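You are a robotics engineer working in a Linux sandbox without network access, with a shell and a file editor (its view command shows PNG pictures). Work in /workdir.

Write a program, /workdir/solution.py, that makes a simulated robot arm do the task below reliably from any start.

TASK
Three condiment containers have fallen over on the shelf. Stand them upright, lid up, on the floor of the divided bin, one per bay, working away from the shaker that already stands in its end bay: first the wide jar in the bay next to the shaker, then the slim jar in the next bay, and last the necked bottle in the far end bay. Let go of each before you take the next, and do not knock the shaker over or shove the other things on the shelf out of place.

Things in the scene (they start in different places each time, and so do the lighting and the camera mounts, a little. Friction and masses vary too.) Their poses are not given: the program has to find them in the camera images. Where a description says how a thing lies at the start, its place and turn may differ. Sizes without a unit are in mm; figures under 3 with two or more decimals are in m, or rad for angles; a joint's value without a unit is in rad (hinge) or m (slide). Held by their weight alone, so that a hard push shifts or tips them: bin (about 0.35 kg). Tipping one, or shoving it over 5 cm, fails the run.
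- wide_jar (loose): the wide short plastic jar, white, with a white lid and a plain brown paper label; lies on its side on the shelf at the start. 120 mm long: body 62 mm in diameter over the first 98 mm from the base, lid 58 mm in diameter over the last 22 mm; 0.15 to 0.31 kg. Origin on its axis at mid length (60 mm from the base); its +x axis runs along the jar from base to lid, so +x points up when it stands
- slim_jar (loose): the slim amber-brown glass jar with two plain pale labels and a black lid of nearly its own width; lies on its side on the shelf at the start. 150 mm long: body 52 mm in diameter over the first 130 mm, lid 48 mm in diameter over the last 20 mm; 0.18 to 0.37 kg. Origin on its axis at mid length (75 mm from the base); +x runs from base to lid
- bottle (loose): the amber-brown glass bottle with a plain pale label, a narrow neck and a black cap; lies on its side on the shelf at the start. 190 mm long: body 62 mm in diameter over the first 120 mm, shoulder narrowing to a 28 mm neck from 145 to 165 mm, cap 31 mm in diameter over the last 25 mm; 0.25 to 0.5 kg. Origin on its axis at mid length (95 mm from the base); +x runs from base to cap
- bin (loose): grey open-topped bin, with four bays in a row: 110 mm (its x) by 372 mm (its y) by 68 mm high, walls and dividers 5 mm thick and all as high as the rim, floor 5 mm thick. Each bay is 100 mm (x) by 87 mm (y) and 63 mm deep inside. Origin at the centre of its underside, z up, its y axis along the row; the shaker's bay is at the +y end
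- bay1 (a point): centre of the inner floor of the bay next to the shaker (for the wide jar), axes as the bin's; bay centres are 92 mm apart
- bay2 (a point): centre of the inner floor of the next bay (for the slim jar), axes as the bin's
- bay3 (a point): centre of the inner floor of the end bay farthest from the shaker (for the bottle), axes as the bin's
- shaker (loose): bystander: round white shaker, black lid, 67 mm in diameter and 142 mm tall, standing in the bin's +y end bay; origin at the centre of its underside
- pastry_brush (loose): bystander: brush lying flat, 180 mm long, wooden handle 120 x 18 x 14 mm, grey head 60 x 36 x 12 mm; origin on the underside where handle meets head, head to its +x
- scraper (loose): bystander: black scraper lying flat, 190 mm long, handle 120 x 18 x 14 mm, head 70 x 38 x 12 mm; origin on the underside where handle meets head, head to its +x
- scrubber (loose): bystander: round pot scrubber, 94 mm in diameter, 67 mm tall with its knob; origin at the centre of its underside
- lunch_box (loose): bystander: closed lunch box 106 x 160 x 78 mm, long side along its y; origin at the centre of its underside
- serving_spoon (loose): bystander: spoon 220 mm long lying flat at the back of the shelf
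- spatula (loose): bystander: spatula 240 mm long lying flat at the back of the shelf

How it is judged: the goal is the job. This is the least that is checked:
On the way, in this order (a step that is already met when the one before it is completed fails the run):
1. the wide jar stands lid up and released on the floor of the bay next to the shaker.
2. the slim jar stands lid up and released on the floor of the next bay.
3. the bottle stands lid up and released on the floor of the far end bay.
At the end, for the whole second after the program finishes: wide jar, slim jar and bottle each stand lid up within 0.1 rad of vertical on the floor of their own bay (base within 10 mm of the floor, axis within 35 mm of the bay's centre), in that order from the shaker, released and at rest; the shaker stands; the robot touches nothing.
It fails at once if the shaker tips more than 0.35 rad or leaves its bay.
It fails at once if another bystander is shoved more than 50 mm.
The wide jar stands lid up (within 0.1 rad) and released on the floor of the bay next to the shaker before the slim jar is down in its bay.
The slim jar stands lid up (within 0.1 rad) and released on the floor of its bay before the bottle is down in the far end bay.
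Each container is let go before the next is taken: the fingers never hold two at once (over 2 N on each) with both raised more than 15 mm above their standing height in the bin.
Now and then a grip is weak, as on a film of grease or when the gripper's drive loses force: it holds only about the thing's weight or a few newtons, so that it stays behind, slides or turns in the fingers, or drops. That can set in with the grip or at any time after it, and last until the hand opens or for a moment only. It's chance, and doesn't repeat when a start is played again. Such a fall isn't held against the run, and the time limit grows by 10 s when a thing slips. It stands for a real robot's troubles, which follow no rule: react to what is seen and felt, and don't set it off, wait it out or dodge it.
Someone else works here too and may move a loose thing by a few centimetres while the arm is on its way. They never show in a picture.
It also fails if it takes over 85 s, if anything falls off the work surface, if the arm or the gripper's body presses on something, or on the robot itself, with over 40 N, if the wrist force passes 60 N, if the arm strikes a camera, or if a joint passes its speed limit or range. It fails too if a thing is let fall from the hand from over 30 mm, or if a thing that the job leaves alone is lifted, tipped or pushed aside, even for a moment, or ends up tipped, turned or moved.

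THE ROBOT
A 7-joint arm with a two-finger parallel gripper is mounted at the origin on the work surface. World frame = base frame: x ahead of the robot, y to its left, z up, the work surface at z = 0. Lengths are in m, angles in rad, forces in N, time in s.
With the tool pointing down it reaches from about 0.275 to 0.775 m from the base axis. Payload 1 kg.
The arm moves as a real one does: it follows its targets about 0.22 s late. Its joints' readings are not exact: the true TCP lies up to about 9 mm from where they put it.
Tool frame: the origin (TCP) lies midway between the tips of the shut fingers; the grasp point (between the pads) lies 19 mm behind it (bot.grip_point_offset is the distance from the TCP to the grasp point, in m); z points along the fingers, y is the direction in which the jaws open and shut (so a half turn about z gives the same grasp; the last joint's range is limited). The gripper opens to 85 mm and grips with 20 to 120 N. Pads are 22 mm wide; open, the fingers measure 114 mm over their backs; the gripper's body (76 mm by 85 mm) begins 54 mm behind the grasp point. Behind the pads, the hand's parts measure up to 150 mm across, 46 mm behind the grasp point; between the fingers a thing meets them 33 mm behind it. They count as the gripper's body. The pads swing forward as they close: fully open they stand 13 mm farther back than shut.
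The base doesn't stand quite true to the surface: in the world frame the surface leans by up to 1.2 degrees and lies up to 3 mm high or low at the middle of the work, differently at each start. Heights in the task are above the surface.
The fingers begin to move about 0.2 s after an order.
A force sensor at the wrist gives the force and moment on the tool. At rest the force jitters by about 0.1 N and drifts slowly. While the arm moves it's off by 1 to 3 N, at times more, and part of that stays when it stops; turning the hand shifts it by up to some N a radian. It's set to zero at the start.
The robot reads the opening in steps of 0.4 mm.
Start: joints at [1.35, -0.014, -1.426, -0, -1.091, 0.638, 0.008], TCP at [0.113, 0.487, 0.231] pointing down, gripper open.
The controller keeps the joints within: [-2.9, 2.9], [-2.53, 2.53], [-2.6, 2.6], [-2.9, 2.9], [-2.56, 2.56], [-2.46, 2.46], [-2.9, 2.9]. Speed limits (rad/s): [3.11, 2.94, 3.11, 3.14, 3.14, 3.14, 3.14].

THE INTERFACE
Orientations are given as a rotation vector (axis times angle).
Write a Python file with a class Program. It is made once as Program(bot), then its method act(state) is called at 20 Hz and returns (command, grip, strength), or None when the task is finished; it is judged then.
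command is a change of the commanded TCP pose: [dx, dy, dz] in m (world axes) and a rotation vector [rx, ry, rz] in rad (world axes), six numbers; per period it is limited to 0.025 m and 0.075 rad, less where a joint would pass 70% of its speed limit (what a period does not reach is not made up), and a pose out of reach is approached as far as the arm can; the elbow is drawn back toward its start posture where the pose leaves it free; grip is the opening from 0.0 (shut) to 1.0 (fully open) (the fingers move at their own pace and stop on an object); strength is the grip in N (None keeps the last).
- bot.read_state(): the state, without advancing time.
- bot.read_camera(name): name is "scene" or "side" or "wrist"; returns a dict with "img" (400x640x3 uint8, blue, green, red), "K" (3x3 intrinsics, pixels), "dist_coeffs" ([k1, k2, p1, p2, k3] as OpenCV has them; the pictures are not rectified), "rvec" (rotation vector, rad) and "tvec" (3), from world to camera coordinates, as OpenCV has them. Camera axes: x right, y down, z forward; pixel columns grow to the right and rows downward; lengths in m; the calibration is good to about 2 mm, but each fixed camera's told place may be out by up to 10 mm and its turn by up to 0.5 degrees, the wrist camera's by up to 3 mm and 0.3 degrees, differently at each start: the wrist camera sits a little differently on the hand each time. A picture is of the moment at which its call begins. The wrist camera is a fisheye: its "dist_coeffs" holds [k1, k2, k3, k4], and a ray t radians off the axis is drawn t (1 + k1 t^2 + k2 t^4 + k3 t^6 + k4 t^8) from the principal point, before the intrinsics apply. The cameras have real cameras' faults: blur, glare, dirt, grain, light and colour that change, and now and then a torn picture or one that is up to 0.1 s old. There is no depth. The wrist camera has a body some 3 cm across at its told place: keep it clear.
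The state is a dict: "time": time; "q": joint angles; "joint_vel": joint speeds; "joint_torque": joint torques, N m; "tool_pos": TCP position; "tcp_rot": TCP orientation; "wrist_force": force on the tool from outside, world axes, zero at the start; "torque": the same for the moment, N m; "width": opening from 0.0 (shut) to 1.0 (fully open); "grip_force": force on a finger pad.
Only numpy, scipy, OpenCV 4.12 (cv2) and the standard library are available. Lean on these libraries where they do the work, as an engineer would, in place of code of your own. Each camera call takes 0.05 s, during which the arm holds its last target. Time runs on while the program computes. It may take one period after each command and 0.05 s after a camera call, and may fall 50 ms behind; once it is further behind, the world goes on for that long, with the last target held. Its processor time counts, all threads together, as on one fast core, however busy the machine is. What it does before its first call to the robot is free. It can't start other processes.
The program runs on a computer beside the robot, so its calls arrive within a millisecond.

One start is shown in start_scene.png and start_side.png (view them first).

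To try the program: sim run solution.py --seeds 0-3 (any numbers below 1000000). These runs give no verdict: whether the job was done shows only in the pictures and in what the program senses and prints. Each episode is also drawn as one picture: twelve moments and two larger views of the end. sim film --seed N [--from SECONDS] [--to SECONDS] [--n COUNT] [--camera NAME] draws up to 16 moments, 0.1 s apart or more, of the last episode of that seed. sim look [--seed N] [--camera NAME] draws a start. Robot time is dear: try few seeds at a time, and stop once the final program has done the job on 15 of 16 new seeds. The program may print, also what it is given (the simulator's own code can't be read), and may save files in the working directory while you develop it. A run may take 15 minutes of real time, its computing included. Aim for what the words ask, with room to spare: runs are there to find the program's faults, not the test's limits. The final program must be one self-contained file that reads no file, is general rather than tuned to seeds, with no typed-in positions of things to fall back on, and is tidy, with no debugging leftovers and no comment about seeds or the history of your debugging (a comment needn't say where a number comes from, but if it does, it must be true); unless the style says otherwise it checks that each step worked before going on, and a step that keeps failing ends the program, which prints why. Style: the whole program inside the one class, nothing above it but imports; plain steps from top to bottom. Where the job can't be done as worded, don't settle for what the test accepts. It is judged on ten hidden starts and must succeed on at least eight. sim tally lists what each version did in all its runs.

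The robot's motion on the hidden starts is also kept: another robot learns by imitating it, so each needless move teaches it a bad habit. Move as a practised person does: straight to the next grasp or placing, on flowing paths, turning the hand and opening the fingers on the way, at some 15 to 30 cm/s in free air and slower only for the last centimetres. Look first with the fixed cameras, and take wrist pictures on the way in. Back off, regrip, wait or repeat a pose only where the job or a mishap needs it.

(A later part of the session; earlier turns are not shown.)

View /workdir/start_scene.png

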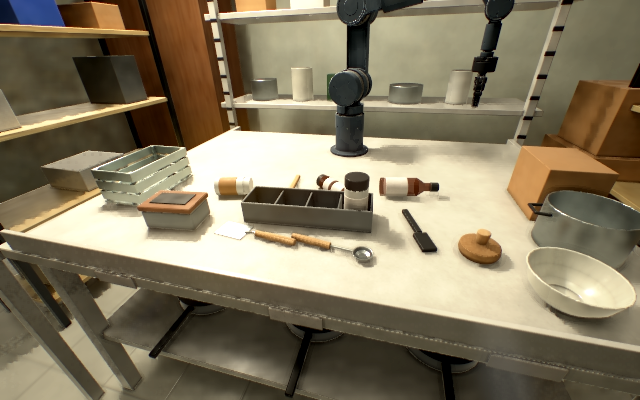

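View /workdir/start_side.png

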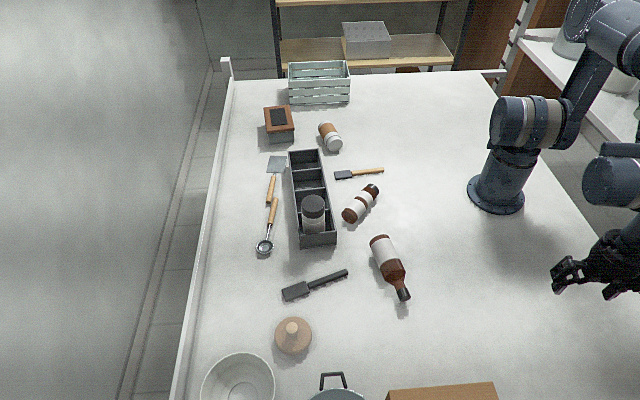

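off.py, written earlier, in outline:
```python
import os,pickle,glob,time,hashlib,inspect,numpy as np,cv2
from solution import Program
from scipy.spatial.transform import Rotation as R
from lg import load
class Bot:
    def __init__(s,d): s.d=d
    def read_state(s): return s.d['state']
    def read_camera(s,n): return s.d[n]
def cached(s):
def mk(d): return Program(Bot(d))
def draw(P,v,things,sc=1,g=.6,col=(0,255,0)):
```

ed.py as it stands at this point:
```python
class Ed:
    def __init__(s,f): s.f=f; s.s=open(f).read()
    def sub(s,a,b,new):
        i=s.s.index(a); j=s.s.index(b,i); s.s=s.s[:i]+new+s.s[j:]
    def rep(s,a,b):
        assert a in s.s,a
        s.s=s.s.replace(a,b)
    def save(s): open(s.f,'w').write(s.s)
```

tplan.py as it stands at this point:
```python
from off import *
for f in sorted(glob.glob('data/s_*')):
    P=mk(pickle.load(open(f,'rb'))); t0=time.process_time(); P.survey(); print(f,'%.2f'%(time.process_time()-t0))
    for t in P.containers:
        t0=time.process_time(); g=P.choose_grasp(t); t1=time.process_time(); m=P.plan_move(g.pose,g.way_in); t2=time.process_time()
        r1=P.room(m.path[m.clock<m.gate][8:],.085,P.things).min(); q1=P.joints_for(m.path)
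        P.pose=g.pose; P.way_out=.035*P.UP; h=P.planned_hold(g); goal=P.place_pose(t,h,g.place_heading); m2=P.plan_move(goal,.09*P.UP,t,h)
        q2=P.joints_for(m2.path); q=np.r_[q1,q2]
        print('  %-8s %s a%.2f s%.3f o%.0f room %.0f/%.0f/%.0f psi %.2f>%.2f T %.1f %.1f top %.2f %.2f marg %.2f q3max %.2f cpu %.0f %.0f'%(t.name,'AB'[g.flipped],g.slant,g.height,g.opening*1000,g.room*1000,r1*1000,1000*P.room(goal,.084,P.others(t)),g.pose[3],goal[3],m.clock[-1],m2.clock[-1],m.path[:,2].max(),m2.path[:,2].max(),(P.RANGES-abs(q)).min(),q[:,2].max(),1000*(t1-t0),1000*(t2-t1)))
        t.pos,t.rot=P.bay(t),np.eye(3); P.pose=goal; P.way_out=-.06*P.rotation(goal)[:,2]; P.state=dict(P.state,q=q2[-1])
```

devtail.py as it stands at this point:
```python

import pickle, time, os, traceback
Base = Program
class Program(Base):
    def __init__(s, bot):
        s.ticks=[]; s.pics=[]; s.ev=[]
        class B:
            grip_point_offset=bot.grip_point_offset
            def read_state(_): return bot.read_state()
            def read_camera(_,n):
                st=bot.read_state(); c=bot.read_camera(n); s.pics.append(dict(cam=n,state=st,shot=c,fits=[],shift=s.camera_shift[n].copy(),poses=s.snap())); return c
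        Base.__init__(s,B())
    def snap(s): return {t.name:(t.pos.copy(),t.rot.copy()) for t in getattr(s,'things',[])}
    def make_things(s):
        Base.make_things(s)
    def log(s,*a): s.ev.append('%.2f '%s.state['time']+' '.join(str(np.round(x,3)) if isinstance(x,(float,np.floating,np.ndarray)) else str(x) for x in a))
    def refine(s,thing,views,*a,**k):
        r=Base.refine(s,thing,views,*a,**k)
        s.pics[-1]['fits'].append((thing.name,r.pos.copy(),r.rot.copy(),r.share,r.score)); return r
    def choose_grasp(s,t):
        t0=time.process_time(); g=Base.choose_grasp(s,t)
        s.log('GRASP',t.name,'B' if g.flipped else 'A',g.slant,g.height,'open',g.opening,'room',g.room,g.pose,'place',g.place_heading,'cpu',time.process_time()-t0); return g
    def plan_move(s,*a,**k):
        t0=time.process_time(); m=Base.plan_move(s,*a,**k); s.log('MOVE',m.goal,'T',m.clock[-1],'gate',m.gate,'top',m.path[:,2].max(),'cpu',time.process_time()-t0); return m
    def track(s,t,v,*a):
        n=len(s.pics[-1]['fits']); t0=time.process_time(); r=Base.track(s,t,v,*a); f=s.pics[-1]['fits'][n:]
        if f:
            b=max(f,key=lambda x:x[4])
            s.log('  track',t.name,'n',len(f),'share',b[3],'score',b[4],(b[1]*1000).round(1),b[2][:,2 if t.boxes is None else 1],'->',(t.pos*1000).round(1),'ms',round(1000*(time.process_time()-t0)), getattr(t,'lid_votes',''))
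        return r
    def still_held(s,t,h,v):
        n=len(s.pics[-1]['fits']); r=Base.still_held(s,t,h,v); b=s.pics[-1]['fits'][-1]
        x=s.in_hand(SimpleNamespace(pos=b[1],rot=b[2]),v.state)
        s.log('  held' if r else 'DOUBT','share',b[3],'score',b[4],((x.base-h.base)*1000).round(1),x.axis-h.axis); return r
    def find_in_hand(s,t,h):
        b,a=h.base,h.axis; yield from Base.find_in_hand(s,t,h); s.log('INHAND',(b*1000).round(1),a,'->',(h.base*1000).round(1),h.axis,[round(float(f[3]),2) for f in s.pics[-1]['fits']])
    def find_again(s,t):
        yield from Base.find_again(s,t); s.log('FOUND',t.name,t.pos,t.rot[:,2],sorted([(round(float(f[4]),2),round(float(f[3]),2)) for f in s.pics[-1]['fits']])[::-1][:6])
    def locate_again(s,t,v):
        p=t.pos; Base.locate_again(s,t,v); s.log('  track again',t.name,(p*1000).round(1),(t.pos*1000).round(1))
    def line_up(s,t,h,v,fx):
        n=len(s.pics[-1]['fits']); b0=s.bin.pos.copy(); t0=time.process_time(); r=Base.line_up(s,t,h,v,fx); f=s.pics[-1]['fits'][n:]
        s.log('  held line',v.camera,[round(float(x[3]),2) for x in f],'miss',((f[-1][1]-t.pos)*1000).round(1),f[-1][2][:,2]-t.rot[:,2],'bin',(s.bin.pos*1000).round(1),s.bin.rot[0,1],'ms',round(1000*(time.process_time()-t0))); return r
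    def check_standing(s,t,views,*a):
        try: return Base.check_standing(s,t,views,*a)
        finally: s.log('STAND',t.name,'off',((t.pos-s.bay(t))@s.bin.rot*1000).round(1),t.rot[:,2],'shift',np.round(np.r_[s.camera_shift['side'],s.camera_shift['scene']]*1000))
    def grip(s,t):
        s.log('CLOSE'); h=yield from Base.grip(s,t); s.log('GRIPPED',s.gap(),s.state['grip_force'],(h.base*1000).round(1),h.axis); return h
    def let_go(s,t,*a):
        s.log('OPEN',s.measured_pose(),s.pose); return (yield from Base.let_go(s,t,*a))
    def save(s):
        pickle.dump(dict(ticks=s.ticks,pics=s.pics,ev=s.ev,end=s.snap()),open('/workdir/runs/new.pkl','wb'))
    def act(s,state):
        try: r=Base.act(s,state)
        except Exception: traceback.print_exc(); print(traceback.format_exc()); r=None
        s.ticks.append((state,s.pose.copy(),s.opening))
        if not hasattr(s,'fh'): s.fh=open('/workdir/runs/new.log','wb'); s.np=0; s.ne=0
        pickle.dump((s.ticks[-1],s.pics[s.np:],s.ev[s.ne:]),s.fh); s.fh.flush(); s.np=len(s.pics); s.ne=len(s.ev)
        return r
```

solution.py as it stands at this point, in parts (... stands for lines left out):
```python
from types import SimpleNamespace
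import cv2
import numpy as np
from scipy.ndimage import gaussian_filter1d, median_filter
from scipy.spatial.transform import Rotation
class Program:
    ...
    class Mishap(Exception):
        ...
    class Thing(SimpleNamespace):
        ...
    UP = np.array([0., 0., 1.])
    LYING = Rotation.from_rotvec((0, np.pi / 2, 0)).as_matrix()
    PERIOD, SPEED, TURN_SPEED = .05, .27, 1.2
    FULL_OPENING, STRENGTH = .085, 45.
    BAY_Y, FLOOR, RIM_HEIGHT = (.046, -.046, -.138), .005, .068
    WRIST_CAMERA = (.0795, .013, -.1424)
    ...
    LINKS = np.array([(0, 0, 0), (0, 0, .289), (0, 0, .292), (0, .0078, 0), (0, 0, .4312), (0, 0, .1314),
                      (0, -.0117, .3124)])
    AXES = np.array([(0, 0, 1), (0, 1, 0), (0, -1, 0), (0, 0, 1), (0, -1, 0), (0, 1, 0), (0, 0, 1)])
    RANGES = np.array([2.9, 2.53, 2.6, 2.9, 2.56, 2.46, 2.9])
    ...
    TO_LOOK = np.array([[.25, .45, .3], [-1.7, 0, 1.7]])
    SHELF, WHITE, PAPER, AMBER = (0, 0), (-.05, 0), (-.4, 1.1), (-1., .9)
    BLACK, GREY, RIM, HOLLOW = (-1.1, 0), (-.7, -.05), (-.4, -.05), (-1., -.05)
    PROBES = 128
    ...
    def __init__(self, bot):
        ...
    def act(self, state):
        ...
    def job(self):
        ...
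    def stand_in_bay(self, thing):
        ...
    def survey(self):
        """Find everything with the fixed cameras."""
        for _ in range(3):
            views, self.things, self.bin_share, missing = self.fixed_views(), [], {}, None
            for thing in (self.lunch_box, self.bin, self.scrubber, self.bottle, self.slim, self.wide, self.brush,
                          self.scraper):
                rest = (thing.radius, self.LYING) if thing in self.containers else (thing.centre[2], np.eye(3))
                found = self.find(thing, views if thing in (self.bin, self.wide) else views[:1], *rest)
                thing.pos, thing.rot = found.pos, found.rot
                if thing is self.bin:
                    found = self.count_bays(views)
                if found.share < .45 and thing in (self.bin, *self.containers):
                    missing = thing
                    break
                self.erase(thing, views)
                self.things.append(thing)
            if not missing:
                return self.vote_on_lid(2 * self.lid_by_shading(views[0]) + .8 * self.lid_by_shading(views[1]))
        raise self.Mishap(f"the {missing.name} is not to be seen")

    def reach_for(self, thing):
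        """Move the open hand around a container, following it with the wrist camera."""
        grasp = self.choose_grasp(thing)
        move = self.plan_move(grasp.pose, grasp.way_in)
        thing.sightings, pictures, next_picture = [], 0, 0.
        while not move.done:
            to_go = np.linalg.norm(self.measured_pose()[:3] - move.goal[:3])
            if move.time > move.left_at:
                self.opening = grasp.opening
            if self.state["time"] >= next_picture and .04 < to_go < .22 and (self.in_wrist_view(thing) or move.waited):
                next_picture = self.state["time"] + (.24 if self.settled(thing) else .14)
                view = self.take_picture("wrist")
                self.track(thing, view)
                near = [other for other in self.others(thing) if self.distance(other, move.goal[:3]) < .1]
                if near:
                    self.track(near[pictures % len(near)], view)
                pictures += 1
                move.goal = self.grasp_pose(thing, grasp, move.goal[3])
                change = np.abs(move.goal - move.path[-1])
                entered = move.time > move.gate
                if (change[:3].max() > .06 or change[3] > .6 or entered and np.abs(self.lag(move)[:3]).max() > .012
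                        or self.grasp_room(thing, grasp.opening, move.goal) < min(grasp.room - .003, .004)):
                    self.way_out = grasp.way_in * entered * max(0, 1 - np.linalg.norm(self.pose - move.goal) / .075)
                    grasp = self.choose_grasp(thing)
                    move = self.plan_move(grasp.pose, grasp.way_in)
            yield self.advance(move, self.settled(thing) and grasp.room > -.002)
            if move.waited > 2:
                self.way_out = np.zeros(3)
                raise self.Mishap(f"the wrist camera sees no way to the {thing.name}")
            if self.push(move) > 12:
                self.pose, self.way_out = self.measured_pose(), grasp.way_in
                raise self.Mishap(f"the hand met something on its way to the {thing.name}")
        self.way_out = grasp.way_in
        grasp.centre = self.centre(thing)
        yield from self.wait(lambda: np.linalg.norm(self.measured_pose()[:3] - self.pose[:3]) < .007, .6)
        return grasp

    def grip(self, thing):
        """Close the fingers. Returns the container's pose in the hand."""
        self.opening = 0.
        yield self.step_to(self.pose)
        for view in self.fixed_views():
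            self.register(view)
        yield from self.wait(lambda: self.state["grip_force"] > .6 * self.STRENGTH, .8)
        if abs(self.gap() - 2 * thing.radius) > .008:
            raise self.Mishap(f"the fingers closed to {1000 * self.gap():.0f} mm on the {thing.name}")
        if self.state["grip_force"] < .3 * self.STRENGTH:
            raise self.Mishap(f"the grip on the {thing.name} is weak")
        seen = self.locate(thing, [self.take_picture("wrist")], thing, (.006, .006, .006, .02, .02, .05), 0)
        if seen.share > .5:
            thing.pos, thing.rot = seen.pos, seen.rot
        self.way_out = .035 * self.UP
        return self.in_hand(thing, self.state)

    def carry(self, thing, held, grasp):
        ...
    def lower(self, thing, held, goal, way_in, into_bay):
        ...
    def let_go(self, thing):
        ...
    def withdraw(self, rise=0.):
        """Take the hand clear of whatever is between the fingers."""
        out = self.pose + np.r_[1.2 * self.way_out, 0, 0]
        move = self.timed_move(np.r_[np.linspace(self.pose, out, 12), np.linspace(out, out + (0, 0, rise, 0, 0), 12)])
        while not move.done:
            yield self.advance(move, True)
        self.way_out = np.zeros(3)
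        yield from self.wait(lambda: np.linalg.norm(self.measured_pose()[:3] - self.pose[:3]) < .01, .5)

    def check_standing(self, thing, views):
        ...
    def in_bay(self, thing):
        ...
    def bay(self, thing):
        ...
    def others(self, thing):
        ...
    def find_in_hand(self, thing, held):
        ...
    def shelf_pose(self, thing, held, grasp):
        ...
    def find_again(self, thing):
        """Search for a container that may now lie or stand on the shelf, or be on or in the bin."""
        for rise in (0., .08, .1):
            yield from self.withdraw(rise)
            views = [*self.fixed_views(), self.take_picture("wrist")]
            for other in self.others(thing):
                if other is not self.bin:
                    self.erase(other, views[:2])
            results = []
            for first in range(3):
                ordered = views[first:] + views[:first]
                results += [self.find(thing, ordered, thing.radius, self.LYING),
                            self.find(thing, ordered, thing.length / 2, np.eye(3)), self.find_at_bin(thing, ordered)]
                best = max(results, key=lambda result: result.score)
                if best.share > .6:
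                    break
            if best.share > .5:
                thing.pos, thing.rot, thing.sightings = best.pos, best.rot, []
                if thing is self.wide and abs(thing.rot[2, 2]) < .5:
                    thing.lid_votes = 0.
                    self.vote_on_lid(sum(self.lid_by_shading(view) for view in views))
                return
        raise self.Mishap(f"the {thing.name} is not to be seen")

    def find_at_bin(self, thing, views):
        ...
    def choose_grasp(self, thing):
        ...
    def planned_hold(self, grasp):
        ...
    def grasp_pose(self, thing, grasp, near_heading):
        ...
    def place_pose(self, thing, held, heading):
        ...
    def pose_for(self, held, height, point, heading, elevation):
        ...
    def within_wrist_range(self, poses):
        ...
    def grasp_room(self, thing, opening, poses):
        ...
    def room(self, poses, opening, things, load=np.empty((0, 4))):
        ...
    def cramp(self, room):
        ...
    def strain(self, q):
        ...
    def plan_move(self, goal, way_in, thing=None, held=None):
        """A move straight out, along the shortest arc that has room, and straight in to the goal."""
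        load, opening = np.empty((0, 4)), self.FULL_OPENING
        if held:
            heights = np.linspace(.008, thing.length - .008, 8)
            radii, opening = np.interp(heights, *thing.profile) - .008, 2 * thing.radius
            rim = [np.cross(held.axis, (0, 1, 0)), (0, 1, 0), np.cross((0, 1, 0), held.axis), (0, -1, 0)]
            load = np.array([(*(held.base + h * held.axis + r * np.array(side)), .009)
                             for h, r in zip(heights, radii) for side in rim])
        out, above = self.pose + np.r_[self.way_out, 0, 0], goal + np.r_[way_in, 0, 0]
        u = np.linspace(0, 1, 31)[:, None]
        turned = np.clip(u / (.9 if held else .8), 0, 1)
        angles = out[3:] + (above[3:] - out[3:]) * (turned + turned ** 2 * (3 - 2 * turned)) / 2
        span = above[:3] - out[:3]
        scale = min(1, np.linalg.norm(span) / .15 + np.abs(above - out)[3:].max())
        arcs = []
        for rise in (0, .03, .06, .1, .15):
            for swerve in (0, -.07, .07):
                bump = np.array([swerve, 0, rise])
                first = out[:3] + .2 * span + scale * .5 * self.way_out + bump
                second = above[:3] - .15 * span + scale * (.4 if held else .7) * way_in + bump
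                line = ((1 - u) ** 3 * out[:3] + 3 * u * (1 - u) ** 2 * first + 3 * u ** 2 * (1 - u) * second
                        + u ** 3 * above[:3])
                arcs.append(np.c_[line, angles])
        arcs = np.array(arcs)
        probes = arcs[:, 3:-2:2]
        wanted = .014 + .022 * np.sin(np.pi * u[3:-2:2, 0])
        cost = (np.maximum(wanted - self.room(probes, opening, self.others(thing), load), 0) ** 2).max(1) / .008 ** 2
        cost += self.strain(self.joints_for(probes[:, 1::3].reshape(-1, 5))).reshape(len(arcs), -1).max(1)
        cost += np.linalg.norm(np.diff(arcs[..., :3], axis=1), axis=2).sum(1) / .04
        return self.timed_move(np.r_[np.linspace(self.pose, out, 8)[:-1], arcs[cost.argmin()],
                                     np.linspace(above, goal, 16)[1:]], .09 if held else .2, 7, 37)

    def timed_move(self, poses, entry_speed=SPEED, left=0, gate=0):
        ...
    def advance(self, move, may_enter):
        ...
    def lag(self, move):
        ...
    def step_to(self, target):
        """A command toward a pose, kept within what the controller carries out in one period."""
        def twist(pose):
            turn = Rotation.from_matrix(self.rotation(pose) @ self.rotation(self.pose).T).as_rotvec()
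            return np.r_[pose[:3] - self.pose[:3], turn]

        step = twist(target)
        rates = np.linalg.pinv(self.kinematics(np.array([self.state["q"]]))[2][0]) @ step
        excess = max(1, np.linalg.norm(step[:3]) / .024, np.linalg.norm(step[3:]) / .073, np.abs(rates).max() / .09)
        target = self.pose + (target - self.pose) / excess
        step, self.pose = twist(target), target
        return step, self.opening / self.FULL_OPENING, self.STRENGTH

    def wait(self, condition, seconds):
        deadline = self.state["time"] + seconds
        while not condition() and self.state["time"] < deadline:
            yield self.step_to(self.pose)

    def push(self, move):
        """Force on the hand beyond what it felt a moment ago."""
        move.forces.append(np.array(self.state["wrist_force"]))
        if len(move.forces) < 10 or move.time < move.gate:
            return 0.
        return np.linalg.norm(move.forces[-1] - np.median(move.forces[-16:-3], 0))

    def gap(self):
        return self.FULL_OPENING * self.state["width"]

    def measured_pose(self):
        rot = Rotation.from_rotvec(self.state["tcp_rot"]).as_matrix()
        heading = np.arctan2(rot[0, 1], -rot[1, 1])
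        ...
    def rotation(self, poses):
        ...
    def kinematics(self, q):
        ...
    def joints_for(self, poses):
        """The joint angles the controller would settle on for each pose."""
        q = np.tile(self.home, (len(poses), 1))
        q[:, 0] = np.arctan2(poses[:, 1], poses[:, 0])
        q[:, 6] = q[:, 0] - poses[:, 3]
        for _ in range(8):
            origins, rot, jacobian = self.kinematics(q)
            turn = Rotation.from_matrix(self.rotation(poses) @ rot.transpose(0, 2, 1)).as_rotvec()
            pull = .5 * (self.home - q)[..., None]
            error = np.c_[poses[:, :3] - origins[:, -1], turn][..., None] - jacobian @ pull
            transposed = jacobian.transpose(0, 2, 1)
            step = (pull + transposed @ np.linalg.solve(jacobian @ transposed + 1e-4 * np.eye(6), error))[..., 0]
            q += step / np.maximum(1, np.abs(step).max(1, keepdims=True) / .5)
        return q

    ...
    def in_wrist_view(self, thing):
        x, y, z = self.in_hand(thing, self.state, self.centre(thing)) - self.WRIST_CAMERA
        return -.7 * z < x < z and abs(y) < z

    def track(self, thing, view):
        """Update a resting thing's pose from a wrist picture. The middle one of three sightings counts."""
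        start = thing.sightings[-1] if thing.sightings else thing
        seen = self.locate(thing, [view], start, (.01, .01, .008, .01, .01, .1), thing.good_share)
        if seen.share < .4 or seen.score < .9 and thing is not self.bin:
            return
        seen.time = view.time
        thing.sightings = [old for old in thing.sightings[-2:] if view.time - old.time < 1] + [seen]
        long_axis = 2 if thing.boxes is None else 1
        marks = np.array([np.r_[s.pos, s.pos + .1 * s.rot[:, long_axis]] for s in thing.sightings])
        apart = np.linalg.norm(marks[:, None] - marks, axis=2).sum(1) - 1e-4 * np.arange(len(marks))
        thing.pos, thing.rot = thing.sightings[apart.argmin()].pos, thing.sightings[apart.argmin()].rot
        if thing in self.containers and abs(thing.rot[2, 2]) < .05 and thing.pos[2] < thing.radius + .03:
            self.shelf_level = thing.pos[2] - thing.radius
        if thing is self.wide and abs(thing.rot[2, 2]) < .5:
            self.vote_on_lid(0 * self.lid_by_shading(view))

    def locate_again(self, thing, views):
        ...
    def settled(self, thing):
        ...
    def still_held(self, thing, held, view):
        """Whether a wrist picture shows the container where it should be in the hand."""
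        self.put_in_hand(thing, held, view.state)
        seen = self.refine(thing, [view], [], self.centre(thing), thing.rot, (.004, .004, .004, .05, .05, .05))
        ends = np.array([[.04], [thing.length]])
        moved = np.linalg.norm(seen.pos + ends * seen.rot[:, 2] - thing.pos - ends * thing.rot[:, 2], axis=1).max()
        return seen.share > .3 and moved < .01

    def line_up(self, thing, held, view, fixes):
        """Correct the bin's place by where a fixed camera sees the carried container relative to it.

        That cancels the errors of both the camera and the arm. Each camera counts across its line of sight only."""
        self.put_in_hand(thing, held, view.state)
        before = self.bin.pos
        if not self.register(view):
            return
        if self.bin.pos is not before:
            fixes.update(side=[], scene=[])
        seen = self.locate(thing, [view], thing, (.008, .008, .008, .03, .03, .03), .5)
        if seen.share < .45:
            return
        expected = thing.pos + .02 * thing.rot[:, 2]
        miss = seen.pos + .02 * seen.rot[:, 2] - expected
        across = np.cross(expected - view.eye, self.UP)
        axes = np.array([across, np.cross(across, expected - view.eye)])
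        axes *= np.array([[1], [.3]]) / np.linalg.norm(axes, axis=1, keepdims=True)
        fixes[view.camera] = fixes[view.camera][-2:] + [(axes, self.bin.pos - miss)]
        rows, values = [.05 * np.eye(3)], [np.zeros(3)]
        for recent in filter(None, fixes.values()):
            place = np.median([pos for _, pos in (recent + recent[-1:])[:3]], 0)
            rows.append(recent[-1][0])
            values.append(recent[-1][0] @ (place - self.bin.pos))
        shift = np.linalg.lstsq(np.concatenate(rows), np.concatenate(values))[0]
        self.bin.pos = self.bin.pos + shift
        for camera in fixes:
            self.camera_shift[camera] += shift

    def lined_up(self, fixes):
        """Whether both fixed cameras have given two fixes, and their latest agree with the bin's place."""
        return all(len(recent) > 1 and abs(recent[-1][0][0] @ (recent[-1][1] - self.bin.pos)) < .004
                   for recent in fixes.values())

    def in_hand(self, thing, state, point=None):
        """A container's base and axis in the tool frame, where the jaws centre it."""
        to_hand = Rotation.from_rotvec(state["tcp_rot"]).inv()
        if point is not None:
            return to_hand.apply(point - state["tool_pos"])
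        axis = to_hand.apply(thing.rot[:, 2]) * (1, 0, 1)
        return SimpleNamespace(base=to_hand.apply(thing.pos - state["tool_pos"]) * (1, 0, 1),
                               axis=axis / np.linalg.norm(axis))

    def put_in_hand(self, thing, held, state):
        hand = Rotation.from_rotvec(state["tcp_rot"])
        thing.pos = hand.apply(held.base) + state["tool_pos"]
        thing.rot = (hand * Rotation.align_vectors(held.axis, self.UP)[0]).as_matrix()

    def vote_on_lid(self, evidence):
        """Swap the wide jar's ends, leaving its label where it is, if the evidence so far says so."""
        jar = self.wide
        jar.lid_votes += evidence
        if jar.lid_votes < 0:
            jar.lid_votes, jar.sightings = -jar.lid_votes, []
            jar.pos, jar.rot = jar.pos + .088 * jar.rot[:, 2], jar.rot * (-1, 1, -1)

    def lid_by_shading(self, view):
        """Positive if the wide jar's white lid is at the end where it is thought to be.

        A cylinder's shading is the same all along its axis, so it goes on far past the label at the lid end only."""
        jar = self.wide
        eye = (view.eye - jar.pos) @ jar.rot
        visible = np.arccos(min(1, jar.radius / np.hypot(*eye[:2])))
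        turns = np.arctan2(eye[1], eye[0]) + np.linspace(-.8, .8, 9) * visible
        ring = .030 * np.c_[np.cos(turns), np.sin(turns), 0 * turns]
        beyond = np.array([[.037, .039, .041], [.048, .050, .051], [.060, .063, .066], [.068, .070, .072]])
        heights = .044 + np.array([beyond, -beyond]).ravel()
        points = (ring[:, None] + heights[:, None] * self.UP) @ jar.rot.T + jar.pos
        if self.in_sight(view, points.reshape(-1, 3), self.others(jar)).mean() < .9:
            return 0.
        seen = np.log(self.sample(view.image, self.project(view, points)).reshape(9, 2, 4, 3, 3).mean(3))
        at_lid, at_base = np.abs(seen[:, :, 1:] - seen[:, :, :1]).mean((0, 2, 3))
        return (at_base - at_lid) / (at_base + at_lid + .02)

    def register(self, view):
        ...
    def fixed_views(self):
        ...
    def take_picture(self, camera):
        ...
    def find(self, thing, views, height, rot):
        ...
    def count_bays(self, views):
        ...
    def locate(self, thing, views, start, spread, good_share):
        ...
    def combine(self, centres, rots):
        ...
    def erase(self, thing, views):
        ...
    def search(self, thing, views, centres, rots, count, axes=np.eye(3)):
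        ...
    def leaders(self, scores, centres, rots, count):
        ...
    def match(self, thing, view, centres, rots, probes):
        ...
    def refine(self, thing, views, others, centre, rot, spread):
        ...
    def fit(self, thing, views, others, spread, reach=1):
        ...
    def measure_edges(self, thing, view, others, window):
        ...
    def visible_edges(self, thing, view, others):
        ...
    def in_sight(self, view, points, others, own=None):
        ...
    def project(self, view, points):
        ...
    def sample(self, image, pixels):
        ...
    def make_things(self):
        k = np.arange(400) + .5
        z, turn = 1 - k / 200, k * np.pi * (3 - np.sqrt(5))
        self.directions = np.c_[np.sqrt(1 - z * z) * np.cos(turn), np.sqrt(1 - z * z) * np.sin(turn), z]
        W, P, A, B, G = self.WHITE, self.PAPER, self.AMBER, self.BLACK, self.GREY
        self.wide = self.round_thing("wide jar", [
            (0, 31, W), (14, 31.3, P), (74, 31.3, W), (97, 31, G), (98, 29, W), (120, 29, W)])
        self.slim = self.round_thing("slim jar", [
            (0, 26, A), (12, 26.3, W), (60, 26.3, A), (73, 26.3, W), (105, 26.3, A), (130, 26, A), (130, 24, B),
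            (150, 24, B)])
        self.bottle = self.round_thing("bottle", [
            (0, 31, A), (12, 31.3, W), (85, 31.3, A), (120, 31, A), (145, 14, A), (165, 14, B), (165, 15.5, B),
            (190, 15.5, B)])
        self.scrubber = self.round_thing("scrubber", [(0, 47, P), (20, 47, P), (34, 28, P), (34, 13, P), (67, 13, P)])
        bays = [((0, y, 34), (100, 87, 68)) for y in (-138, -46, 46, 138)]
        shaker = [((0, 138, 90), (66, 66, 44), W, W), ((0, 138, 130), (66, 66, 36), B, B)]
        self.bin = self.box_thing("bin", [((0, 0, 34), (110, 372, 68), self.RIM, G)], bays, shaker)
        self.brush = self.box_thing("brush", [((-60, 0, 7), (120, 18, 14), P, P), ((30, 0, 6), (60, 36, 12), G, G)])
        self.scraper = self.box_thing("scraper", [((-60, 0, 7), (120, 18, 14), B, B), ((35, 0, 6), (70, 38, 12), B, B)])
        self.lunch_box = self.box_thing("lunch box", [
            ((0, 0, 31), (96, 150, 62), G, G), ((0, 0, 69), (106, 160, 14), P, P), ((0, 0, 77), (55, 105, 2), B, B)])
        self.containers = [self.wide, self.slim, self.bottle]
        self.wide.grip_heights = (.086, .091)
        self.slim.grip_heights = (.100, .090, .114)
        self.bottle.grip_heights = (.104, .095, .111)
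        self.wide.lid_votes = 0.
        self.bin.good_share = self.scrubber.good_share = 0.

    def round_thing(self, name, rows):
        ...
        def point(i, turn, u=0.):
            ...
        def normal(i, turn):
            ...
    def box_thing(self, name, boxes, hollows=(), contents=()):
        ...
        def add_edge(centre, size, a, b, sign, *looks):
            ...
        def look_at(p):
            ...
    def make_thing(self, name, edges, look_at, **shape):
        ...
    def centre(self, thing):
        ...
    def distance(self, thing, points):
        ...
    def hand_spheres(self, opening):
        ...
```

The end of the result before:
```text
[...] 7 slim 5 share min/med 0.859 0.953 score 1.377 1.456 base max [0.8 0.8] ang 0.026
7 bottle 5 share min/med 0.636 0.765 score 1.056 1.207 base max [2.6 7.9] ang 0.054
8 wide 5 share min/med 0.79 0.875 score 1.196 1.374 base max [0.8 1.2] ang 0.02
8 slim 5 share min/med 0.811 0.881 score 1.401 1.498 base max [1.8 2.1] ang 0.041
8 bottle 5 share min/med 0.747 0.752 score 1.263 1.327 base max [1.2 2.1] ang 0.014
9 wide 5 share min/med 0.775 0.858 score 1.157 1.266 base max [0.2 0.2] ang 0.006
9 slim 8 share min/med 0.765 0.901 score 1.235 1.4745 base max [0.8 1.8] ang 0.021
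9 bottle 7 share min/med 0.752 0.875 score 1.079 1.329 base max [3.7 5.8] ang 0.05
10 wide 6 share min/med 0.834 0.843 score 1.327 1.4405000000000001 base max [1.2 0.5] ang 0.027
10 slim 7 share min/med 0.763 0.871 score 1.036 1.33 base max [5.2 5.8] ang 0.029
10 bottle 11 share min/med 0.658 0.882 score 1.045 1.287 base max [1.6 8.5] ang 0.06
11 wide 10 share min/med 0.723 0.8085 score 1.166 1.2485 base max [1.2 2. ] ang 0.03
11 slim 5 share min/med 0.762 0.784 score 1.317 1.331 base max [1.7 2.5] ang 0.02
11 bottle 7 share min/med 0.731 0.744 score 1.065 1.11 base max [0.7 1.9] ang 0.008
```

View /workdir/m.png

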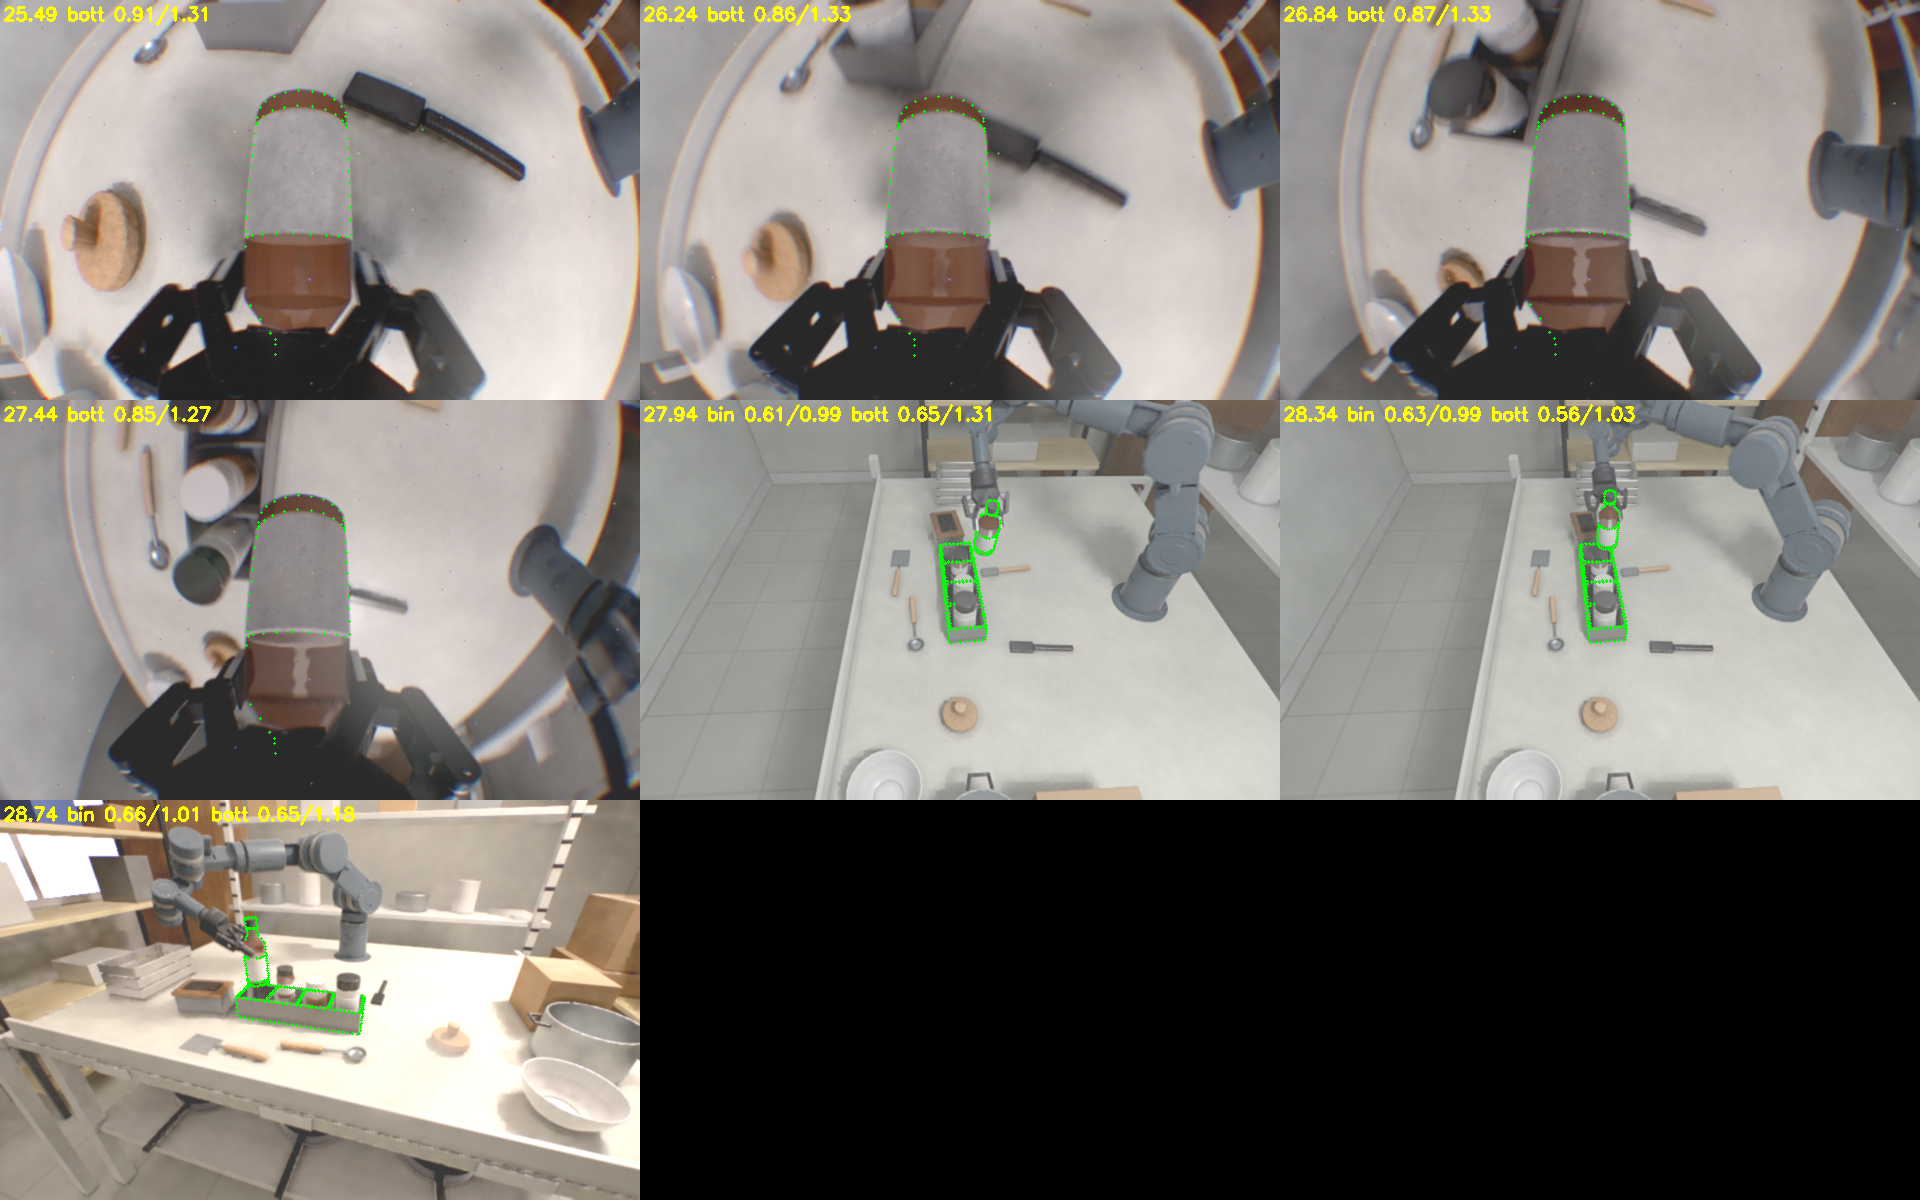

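```bash
cd /workdir && export OMP_NUM_THREADS=1 OPENBLAS_NUM_THREADS=1 && cat > lid.py <<'E'
from off import *
import sys
for sd in sys.argv[1:]:
    T,pics,E=load(sd); P=mk({'state':T[0][0]})
    tg=[float(e.split()[0]) for e in E if 'GRIPPED' in e][0]
    out=[]
    for p in pics:
        if p['cam']=='wrist' and p['state']['time']<tg+.05:
            f=[x for x in p['fits'] if x[0]=='wide jar']
            if not f: continue
            v=replay(P,p); f=max(f,key=lambda x:x[4]); j=P.wide; j.pos,j.rot=f[1],f[2]
            sp=(.004,.004,.004,.01,.01,.03)
            a=P.refine(j,[v],P.others(j),P.centre(j),j.rot,sp); sh=P.lid_by_shading(v)
            b=P.refine(j,[v],P.others(j),j.pos+.028*j.rot[:,2],j.rot*(-1,1,-1),sp)
            out.append('%.2f/%.2f/%.2f'%(a.share-b.share,a.score-a.share-b.score+b.share,sh))
    print(sd,'  '.join(out))
E
python lid.py 1 2 3 4 5 6 7 8 9 10 11
cat > lid2.py <<'E'
from off import *
for f in sorted(glob.glob('data/s_*')):
    P=mk(pickle.load(open(f,'rb'))); r=[]
    o=P.lid_by_shading
    P.lid_by_shading=lambda v:(r.append(o(v)) or r[-1])
    P.survey(); print(f[-6:-4],np.round(r,2),end=' | ')
E
python lid2.py
```

```text
1 0.15/-0.07/-0.34  0.14/-0.07/-0.55  -0.02/-0.05/0.00  0.04/-0.11/0.00  0.06/-0.10/0.28  0.13/0.01/0.14
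2 0.02/-0.01/0.00  -0.05/0.21/0.00  -0.09/0.10/0.00  -0.09/-0.01/0.56  0.21/0.06/-0.24  0.19/0.06/-0.33  0.19/-0.00/-0.44  0.16/-0.19/-0.29
3 0.17/0.04/0.50  0.33/-0.05/0.39  0.19/-0.04/0.10  0.21/-0.05/0.20  0.16/-0.02/0.05
4 0.15/0.16/0.00  0.05/-0.02/0.00  -0.01/0.04/0.05  -0.06/-0.02/0.62  0.06/0.04/0.29  0.03/0.02/0.39  0.14/0.15/0.03
5 -0.03/-0.01/0.62  -0.01/-0.04/0.49  -0.06/-0.00/0.39  -0.04/-0.00/0.45  -0.02/-0.05/0.44  0.11/-0.02/0.33
6 -0.03/-0.02/0.52  0.06/0.03/0.56  0.07/0.04/-0.05  0.11/0.10/0.05  0.10/-0.03/0.09  0.18/-0.35/-0.80
7 0.06/-0.09/0.00  0.09/-0.04/0.00  0.08/-0.15/0.00  0.00/0.07/0.40  0.12/-0.05/0.77  0.14/-0.33/0.17
8 -0.03/0.02/0.59  -0.05/0.02/0.77  -0.04/0.08/0.72  0.01/0.02/0.78  -0.04/0.00/0.73  0.12/0.00/0.76  0.16/-0.22/-0.14
9 -0.14/-0.05/0.28  -0.02/-0.05/0.25  -0.00/-0.01/0.32  -0.04/0.00/0.07  0.03/-0.03/-0.12  0.02/-0.04/-0.38  0.22/-0.26/0.00
10 0.01/-0.06/0.11  0.16/-0.04/0.03  0.08/-0.06/0.01  -0.05/-0.03/-0.26  0.14/-0.06/-0.17  0.18/-0.35/-0.80
11 0.03/-0.04/-0.15  -0.02/-0.00/-0.24  -0.01/-0.02/0.01  0.13/0.02/-0.04  0.13/0.06/-0.11  0.16/0.09/-0.05  0.10/-0.25/-0.38
00 [0.2  0.64] | 01 [0.71 0.77] | 02 [0.76 0.  ] | 03 [ 0.23 -0.51] | 04 [0.55 0.69] | 05 [0.54 0.06] | 06 [0.68 0.39] | 07 [0.6 0. ] | 08 [0.75 0.75] | 09 [-0.22 -0.7 ] | 10 [ 0.72 -0.01] | 11 [-0.45  0.06] | 12 [0.72 0.56] | 13 [0.21 0.6 ] | 14 [0.74 0.25] | 15 [0.81 0.26] | 16 [0.72 0.39] | 17 [0.47 0.  ] | 18 [0.73 0.81] | 19 [0.56 0.  ] | 20 [0.55 0.64] | 21 [ 0.38 -0.71] | 22 [-0.55 -0.6 ] | 23 [0.54 0.27] | 24 [0.5 0. ] | 25 [0.82 0.34] | 26 [0.67 0.4 ] | 27 [-0.38 -0.13] | 28 [0.79 0.  ] | 29 [ 0.41 -0.3 ] |
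```

```bash
cd /workdir && export OMP_NUM_THREADS=1 OPENBLAS_NUM_THREADS=1 && cp solution.py v7.py && cat > e1.py <<'E'
from ed import Ed
e=Ed('solution.py')
# rate limiter
e.sub('''        def twist(pose):
            turn = Rotation.from_matrix(self.rotation(pose)''','''    def wait(self''','''        def twist(pose):
            turn = Rotation.from_matrix(self.rotation(pose) @ self.rotation(self.pose).T).as_rotvec()
            return np.r_[pose[:3] - self.pose[:3], turn]

        step = twist(target)
        q_now, q_next = self.solve_joints(np.array([self.pose, target]), np.tile(self.state["q"], (2, 1)), 3, 0.)
        excess = max(1, np.linalg.norm(step[:3]) / .024, np.linalg.norm(step[3:]) / .073,
                     np.abs(q_next - q_now).max() / .082)
        target = self.pose + (target - self.pose) / excess
        step, self.pose = twist(target), target
        return step, self.opening / self.FULL_OPENING, self.STRENGTH

''')
e.sub('''        for _ in range(8):
            origins, rot, jacobian''','''            error = np.c_''','''        return self.solve_joints(poses, q, 8, .5)

    def solve_joints(self, poses, q, rounds, homing):
        """Newton steps from rows of joint angles toward the poses, drawing the free elbow toward its start."""
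        for _ in range(rounds):
            origins, rot, jacobian = self.kinematics(q)
            turn = Rotation.from_matrix(self.rotation(poses) @ rot.transpose(0, 2, 1)).as_rotvec()
            pull = homing * (self.home - q)[..., None]
''')
# arcs keep away from the base
e.rep('''            for swerve in (0, -.07, .07):''','''            for swerve in (0, -.07, .07, .15):''')
e.rep('''        cost += np.linalg.norm(np.diff(arcs[..., :3], axis=1), axis=2).sum(1) / .04
''','''        cost += (np.maximum(.4 - np.linalg.norm(probes[..., :2], axis=2), 0) ** 2).max(1) / .05 ** 2
        cost += np.linalg.norm(np.diff(arcs[..., :3], axis=1), axis=2).sum(1) / .04
''')
e.rep('along the shortest arc that has room, and straight in to the goal.','along the shortest arc with room that keeps off the base, and straight in.')
# slip test
e.sub('''        ends = np.array([[.04], [thing.length]])''','''    def line_up''','''        now = self.in_hand(seen, view.state)
        moved = now.base - held.base
        return seen.share > .35 and np.linalg.norm(moved) < .015 and abs(moved @ held.axis) < .01

''')
e.rep('''        x, y, z = self.in_hand(thing, self.state, self.centre(thing)) - self.WRIST_CAMERA
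''','''        to_hand = Rotation.from_rotvec(self.state["tcp_rot"]).inv()
        x, y, z = to_hand.apply(self.centre(thing) - self.state["tool_pos"]) - self.WRIST_CAMERA
''')
e.rep('def in_hand(self, thing, state, point=None):','def in_hand(self, thing, state):')
e.rep('''        if point is not None:
            return to_hand.apply(point - state["tool_pos"])
''','')
# lid
e.rep('''        if thing is self.wide and abs(thing.rot[2, 2]) < .5:
            self.vote_on_lid(0 * self.lid_by_shading(view))
''','')
e.rep('return self.vote_on_lid(2 * self.lid_by_shading(views[0]) + .8 * self.lid_by_shading(views[1]))','return self.find_lid(views)')
e.sub('''    def vote_on_lid''','''    def lid_by_shading''','''    def find_lid(self, views, belief=0.):
        """Swap the wide jar's ends if the fixed cameras, added to an earlier belief, say so."""
        if belief + self.lid_by_shading(views[0]) + .2 * self.lid_by_shading(views[1]) < 0:
            self.wide.pos, self.wide.rot = self.ends_swapped(self.wide)

    def ends_swapped(self, jar):
        """The wide jar's pose the other way round, with its label where it is."""
        return jar.pos + .088 * jar.rot[:, 2], jar.rot * (-1, 1, -1)

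''')
e.rep('''        self.wide.lid_votes = 0.
''','')
e.sub('''        seen = self.locate(thing, [self.take_picture("wrist")], thing''','''        return self.in_hand(thing, self.state)''','''        view, spread = self.take_picture("wrist"), (.006, .006, .006, .02, .02, .05)
        seen = self.locate(thing, [view], thing, spread, 0)
        if seen.share > .5:
            thing.pos, thing.rot = seen.pos, seen.rot
        if thing is self.wide and abs(thing.rot[2, 2]) < .5:
            pos, rot = self.ends_swapped(thing)
            if self.refine(thing, [view], [], pos + rot @ thing.centre, rot, spread).share > seen.share + .08:
                thing.pos, thing.rot = pos, rot
                raise self.Mishap("the wide jar lies the other way round")
        self.way_out = .035 * self.UP
''')
e.sub('''                thing.pos, thing.rot, thing.sightings = best.pos, best.rot, []
''','''                return
        raise self.Mishap(f"the {thing.name} is not to be seen")''','''                stayed = np.linalg.norm(best.pos + best.rot @ thing.centre - self.centre(thing)) < .07
                belief = stayed * best.rot[:, 2] @ thing.rot[:, 2]
                thing.pos, thing.rot, thing.sightings = best.pos, best.rot, []
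                if thing is self.wide and abs(thing.rot[2, 2]) < .5:
                    self.find_lid(views, belief)
''')
e.rep('''        yield from self.wait(lambda: np.linalg.norm(self.measured_pose()[:3] - self.pose[:3]) < .007, .6)
        return grasp''','''        yield from self.wait(lambda: self.behind() < .007, .6)
        if self.behind() > .009:
            self.pose = self.measured_pose()
            raise self.Mishap(f"the hand did not get to the {thing.name}")
        return grasp''')
e.rep('lambda: np.linalg.norm(self.measured_pose()[:3] - self.pose[:3]) < .01, .5)','lambda: self.behind() < .01, .5)')
e.rep('''    def gap(self):''','''    def behind(self):
        return np.linalg.norm(self.measured_pose()[:3] - self.pose[:3])

    def gap(self):''')
e.save()
e=Ed('devtail.py')
e.rep("s.pics.append(dict(cam=n,state=st,shot=c,","s.pics.append(dict(cam=n,state=st,shot=dict(c),")
e.rep('''        if not hasattr(s,'fh'): s.fh=open('/workdir/runs/new.log','wb'); s.np=0; s.ne=0
''','''        if not hasattr(s,'fh'): s.part=0; s.fh=open('/workdir/runs/new.log','wb'); s.np=0; s.ne=0
        if s.fh.tell()>45e6: s.part+=1; s.fh=open('/workdir/runs/new.log.%d'%s.part,'wb')
''')
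e.rep(", getattr(t,'lid_votes',''))",")")
e.save()
E
python e1.py && cat > go.sh <<'E'
#!/bin/bash
# usage: go.sh seed...   (EXTRA=file appends an emulation)
cd /workdir; mkdir -p runs; cat solution.py devtail.py $EXTRA > dev.py
for s in "$@"; do rm -f runs/new.log*; sim run dev.py --seeds $s; cat runs/new.log* > runs/$s.log; rm -f runs/new.log*; done
E
cat > sens.py <<'E'
from off import *
import sys
from types import SimpleNamespace as NS
res={}
for sd in sys.argv[1:]:
    T,pics,E=load(sd); P=mk({'state':T[0][0]})
    G=[e for e in E if 'GRIPPED' in e]; O=[float(e.split()[0]) for e in E if ' OPEN' in e]
    for t,g,o in zip(P.containers,G,O):
        w=g.replace('[',' ').replace(']',' ').split(); t0=float(w[0]); base=np.array(w[4:7],float)/1000; ax=np.array(w[7:10],float); ax/=np.linalg.norm(ax)
        for p in [p for p in pics if p['cam']=='wrist' and t0+.2<p['state']['time']<o][::2]:
            v=replay(P,p); pad=np.array([0,0,-.025])
            for name,sl,an in (('0',0,0),('s+12',.012,0),('s+20',.02,0),('s+35',.035,0),('s-15',-.015,0),('a+.15',0,.15),('a-.15',0,-.15),('a+.25',0,.25),('a-.25',0,-.25),('a+.45',0,.45),('a-.45',0,-.45)):
                r=R.from_rotvec((0,an,0)); h=NS(base=pad+r.apply(base+sl*ax-pad),axis=r.apply(ax))
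                res.setdefault(name,{}).setdefault(t.name,[]).append(not P.still_held(t,h,v))
for k,v in res.items(): print(k,{a:'%d/%d'%(sum(b),len(b)) for a,b in v.items()})
E
python sens.py 3 4 6 7 8 9 11; python tplan.py | awk '/wide|slim|bottle/' | awk '{print}' | head -40
```

```text
0 {'wide jar': '0/28', 'slim jar': '0/24', 'bottle': '0/22'}
s+12 {'wide jar': '3/28', 'slim jar': '18/24', 'bottle': '5/22'}
s+20 {'wide jar': '1/28', 'slim jar': '14/24', 'bottle': '16/22'}
s+35 {'wide jar': '0/28', 'slim jar': '13/24', 'bottle': '4/22'}
s-15 {'wide jar': '5/28', 'slim jar': '17/24', 'bottle': '20/22'}
a+.15 {'wide jar': '4/28', 'slim jar': '10/24', 'bottle': '12/22'}
a-.15 {'wide jar': '0/28', 'slim jar': '1/24', 'bottle': '10/22'}
a+.25 {'wide jar': '24/28', 'slim jar': '23/24', 'bottle': '18/22'}
a-.25 {'wide jar': '21/28', 'slim jar': '24/24', 'bottle': '18/22'}
a+.45 {'wide jar': '8/28', 'slim jar': '20/24', 'bottle': '14/22'}
a-.45 {'wide jar': '14/28', 'slim jar': '19/24', 'bottle': '17/22'}
  wide jar B a0.65 s0.086 o85 room 34/42/12 psi -2.34>-1.66 T 4.9 3.5 top 0.23 0.20 marg 0.59 q3max -1.07 cpu 21 14
  slim jar B a0.55 s0.100 o80 room 27/21/15 psi -1.66>-1.66 T 2.9 3.2 top 0.14 0.21 marg 0.74 q3max -0.95 cpu 27 16
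  bottle   B a0.65 s0.104 o85 room 32/19/30 psi -1.92>-1.96 T 3.5 3.8 top 0.20 0.20 marg 0.28 q3max -0.48 cpu 25 16
  wide jar A a0.55 s0.091 o85 room 32/37/17 psi 0.82>1.33 T 2.9 3.6 top 0.23 0.25 marg 0.79 q3max -0.58 cpu 19 13
  slim jar B a0.55 s0.100 o80 room 27/25/15 psi -0.98>-1.51 T 3.7 3.3 top 0.11 0.19 marg 0.26 q3max -1.05 cpu 26 16
  bottle   B a0.55 s0.104 o85 room 34/28/19 psi -1.19>-1.51 T 3.1 3.2 top 0.17 0.21 marg 0.48 q3max -0.86 cpu 27 16
  wide jar B a0.65 s0.091 o85 room 14/45/17 psi -1.50>-1.64 T 4.0 3.2 top 0.23 0.19 marg 0.67 q3max -1.11 cpu 20 14
  slim jar B a0.55 s0.100 o80 room 27/24/15 psi 0.44>-1.64 T 3.8 4.0 top 0.12 0.20 marg 0.84 q3max -0.64 cpu 23 15
  bottle   B a0.65 s0.104 o85 room 32/15/30 psi -1.97>-1.94 T 3.4 3.6 top 0.19 0.19 marg 0.27 q3max -0.46 cpu 24 16
  wide jar B a0.45 s0.091 o85 room 30/45/17 psi 1.01>-2.21 T 2.7 5.0 top 0.23 0.18 marg 0.38 q3max -1.25 cpu 20 13
  slim jar B a0.55 s0.100 o80 room 27/29/14 psi -1.59>-1.91 T 3.1 3.2 top 0.11 0.19 marg 0.80 q3max -1.09 cpu 25 16
  bottle   B a0.65 s0.104 o85 room 26/25/16 psi -1.52>-1.61 T 3.2 3.2 top 0.19 0.19 marg 0.77 q3max -0.54 cpu 27 16
  wide jar B a0.65 s0.086 o85 room 33/38/12 psi 1.86>-1.57 T 3.2 5.2 top 0.23 0.26 marg 0.71 q3max -0.78 cpu 20 14
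  slim jar B a0.55 s0.100 o80 room 27/22/15 psi 1.48>-1.57 T 4.5 4.8 top 0.16 0.20 marg 0.70 q3max -0.62 cpu 27 16
  bottle   B a0.55 s0.104 o85 room 34/27/15 psi -0.93>-1.87 T 3.0 3.4 top 0.13 0.21 marg 0.48 q3max -0.69 cpu 30 17
  wide jar B a0.55 s0.091 o85 room 19/27/17 psi -1.03>-2.20 T 3.6 3.7 top 0.23 0.19 marg 0.65 q3max -1.23 cpu 19 14
  slim jar B a0.55 s0.100 o80 room 27/25/15 psi 1.49>-1.60 T 4.9 4.8 top 0.12 0.19 marg 0.74 q3max -0.84 cpu 26 19
  bottle   B a0.55 s0.104 o85 room 33/29/30 psi -1.98>-1.60 T 3.0 3.2 top 0.13 0.20 marg 0.94 q3max -0.81 cpu 26 15
  wide jar B a0.65 s0.086 o85 room 31/35/12 psi 0.24>-1.47 T 4.7 3.9 top 0.23 0.18 marg 0.29 q3max -1.04 cpu 19 14
  slim jar B a0.55 s0.100 o80 room 27/21/14 psi 0.65>-1.77 T 4.0 4.4 top 0.19 0.19 marg 0.27 q3max -1.02 cpu 26 17
  bottle   B a0.55 s0.104 o85 room 33/26/30 psi -1.11>-1.47 T 3.2 3.3 top 0.20 0.20 marg 0.63 q3max -0.85 cpu 28 17
  wide jar B a0.65 s0.086 o85 room 32/38/12 psi 0.63>-1.58 T 3.8 4.2 top 0.23 0.18 marg 0.26 q3max -1.01 cpu 39 27
  slim jar B a0.55 s0.100 o80 room 27/21/15 psi -1.14>-1.58 T 3.1 3.3 top 0.19 0.19 marg 0.85 q3max -0.96 cpu 34 16
  bottle   B a0.55 s0.104 o85 room 34/29/30 psi -1.92>-1.58 T 3.0 3.3 top 0.13 0.21 marg 1.01 q3max -0.79 cpu 25 15
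  wide jar B a0.65 s0.086 o85 room 28/29/12 psi -1.19>-1.52 T 3.6 3.7 top 0.23 0.25 marg 0.57 q3max -1.18 cpu 33 19
  slim jar B a0.55 s0.100 o80 room 27/23/14 psi -0.48>-1.52 T 3.2 3.5 top 0.12 0.20 marg 0.36 q3max -0.92 cpu 27 16
  bottle   B a0.55 s0.104 o85 room 34/28/30 psi -1.57>-1.52 T 3.1 3.2 top 0.20 0.21 marg 0.74 q3max -0.82 cpu 43 31
  wide jar B a0.65 s0.086 o85 room 33/46/12 psi -1.96>-1.52 T 4.6 3.4 top 0.23 0.18 marg 0.51 q3max -1.20 cpu 21 15
  slim jar B a0.55 s0.100 o80 room 25/22/15 psi 1.30>-1.52 T 4.3 4.7 top 0.16 0.23 marg 0.62 q3max -0.87 cpu 27 16
  bottle   B a0.65 s0.104 o85 room 24/17/18 psi -1.23>-1.52 T 3.6 4.2 top 0.19 0.26 marg 0.62 q3max -0.82 cpu 26 16
  wide jar B a0.65 s0.086 o85 room 27/25/12 psi -0.64>-1.64 T 3.3 3.7 top 0.23 0.22 marg 0.86 q3max -1.20 cpu 19 14
  slim jar A a0.65 s0.100 o80 room 26/24/26 psi -1.08>1.20 T 3.0 4.2 top 0.11 0.19 marg 0.88 q3max -0.91 cpu 25 16
  bottle   B a0.55 s0.104 o85 room 34/27/13 psi -0.99>-1.64 T 3.4 3.3 top 0.13 0.21 marg 0.29 q3max -0.91 cpu 28 17
  wide jar B a0.45 s0.091 o85 room 17/34/17 psi 1.41>-2.26 T 5.0 5.2 top 0.23 0.20 marg 0.60 q3max -0.75 cpu 19 15
  slim jar B a0.55 s0.100 o80 room 27/27/15 psi -1.42>-1.66 T 3.1 3.2 top 0.12 0.21 marg 0.65 q3max -1.16 cpu 26 17
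  bottle   A a0.65 s0.104 o85 room 14/14/30 psi 1.00>1.18 T 4.2 3.8 top 0.23 0.19 marg 0.64 q3max -0.47 cpu 23 28
  wide jar B a0.65 s0.086 o85 room 29/44/12 psi 0.34>-1.64 T 2.7 4.0 top 0.23 0.18 marg 0.34 q3max -1.00 cpu 19 14
  slim jar B a0.55 s0.100 o80 room 24/22/14 psi -0.15>-1.94 T 3.4 3.9 top 0.14 0.21 marg 0.24 q3max -0.88 cpu 26 16
  bottle   B a0.45 s0.095 o78 room 9/27/15 psi -2.11>-1.94 T 3.0 3.3 top 0.13 0.21 marg 0.99 q3max -1.08 cpu 27 17
  wide jar B a0.65 s0.086 o85 room 33/39/12 psi 1.23>-1.62 T 3.9 4.6 top 0.23 0.19 marg 0.42 q3max -0.95 cpu 21 14
```

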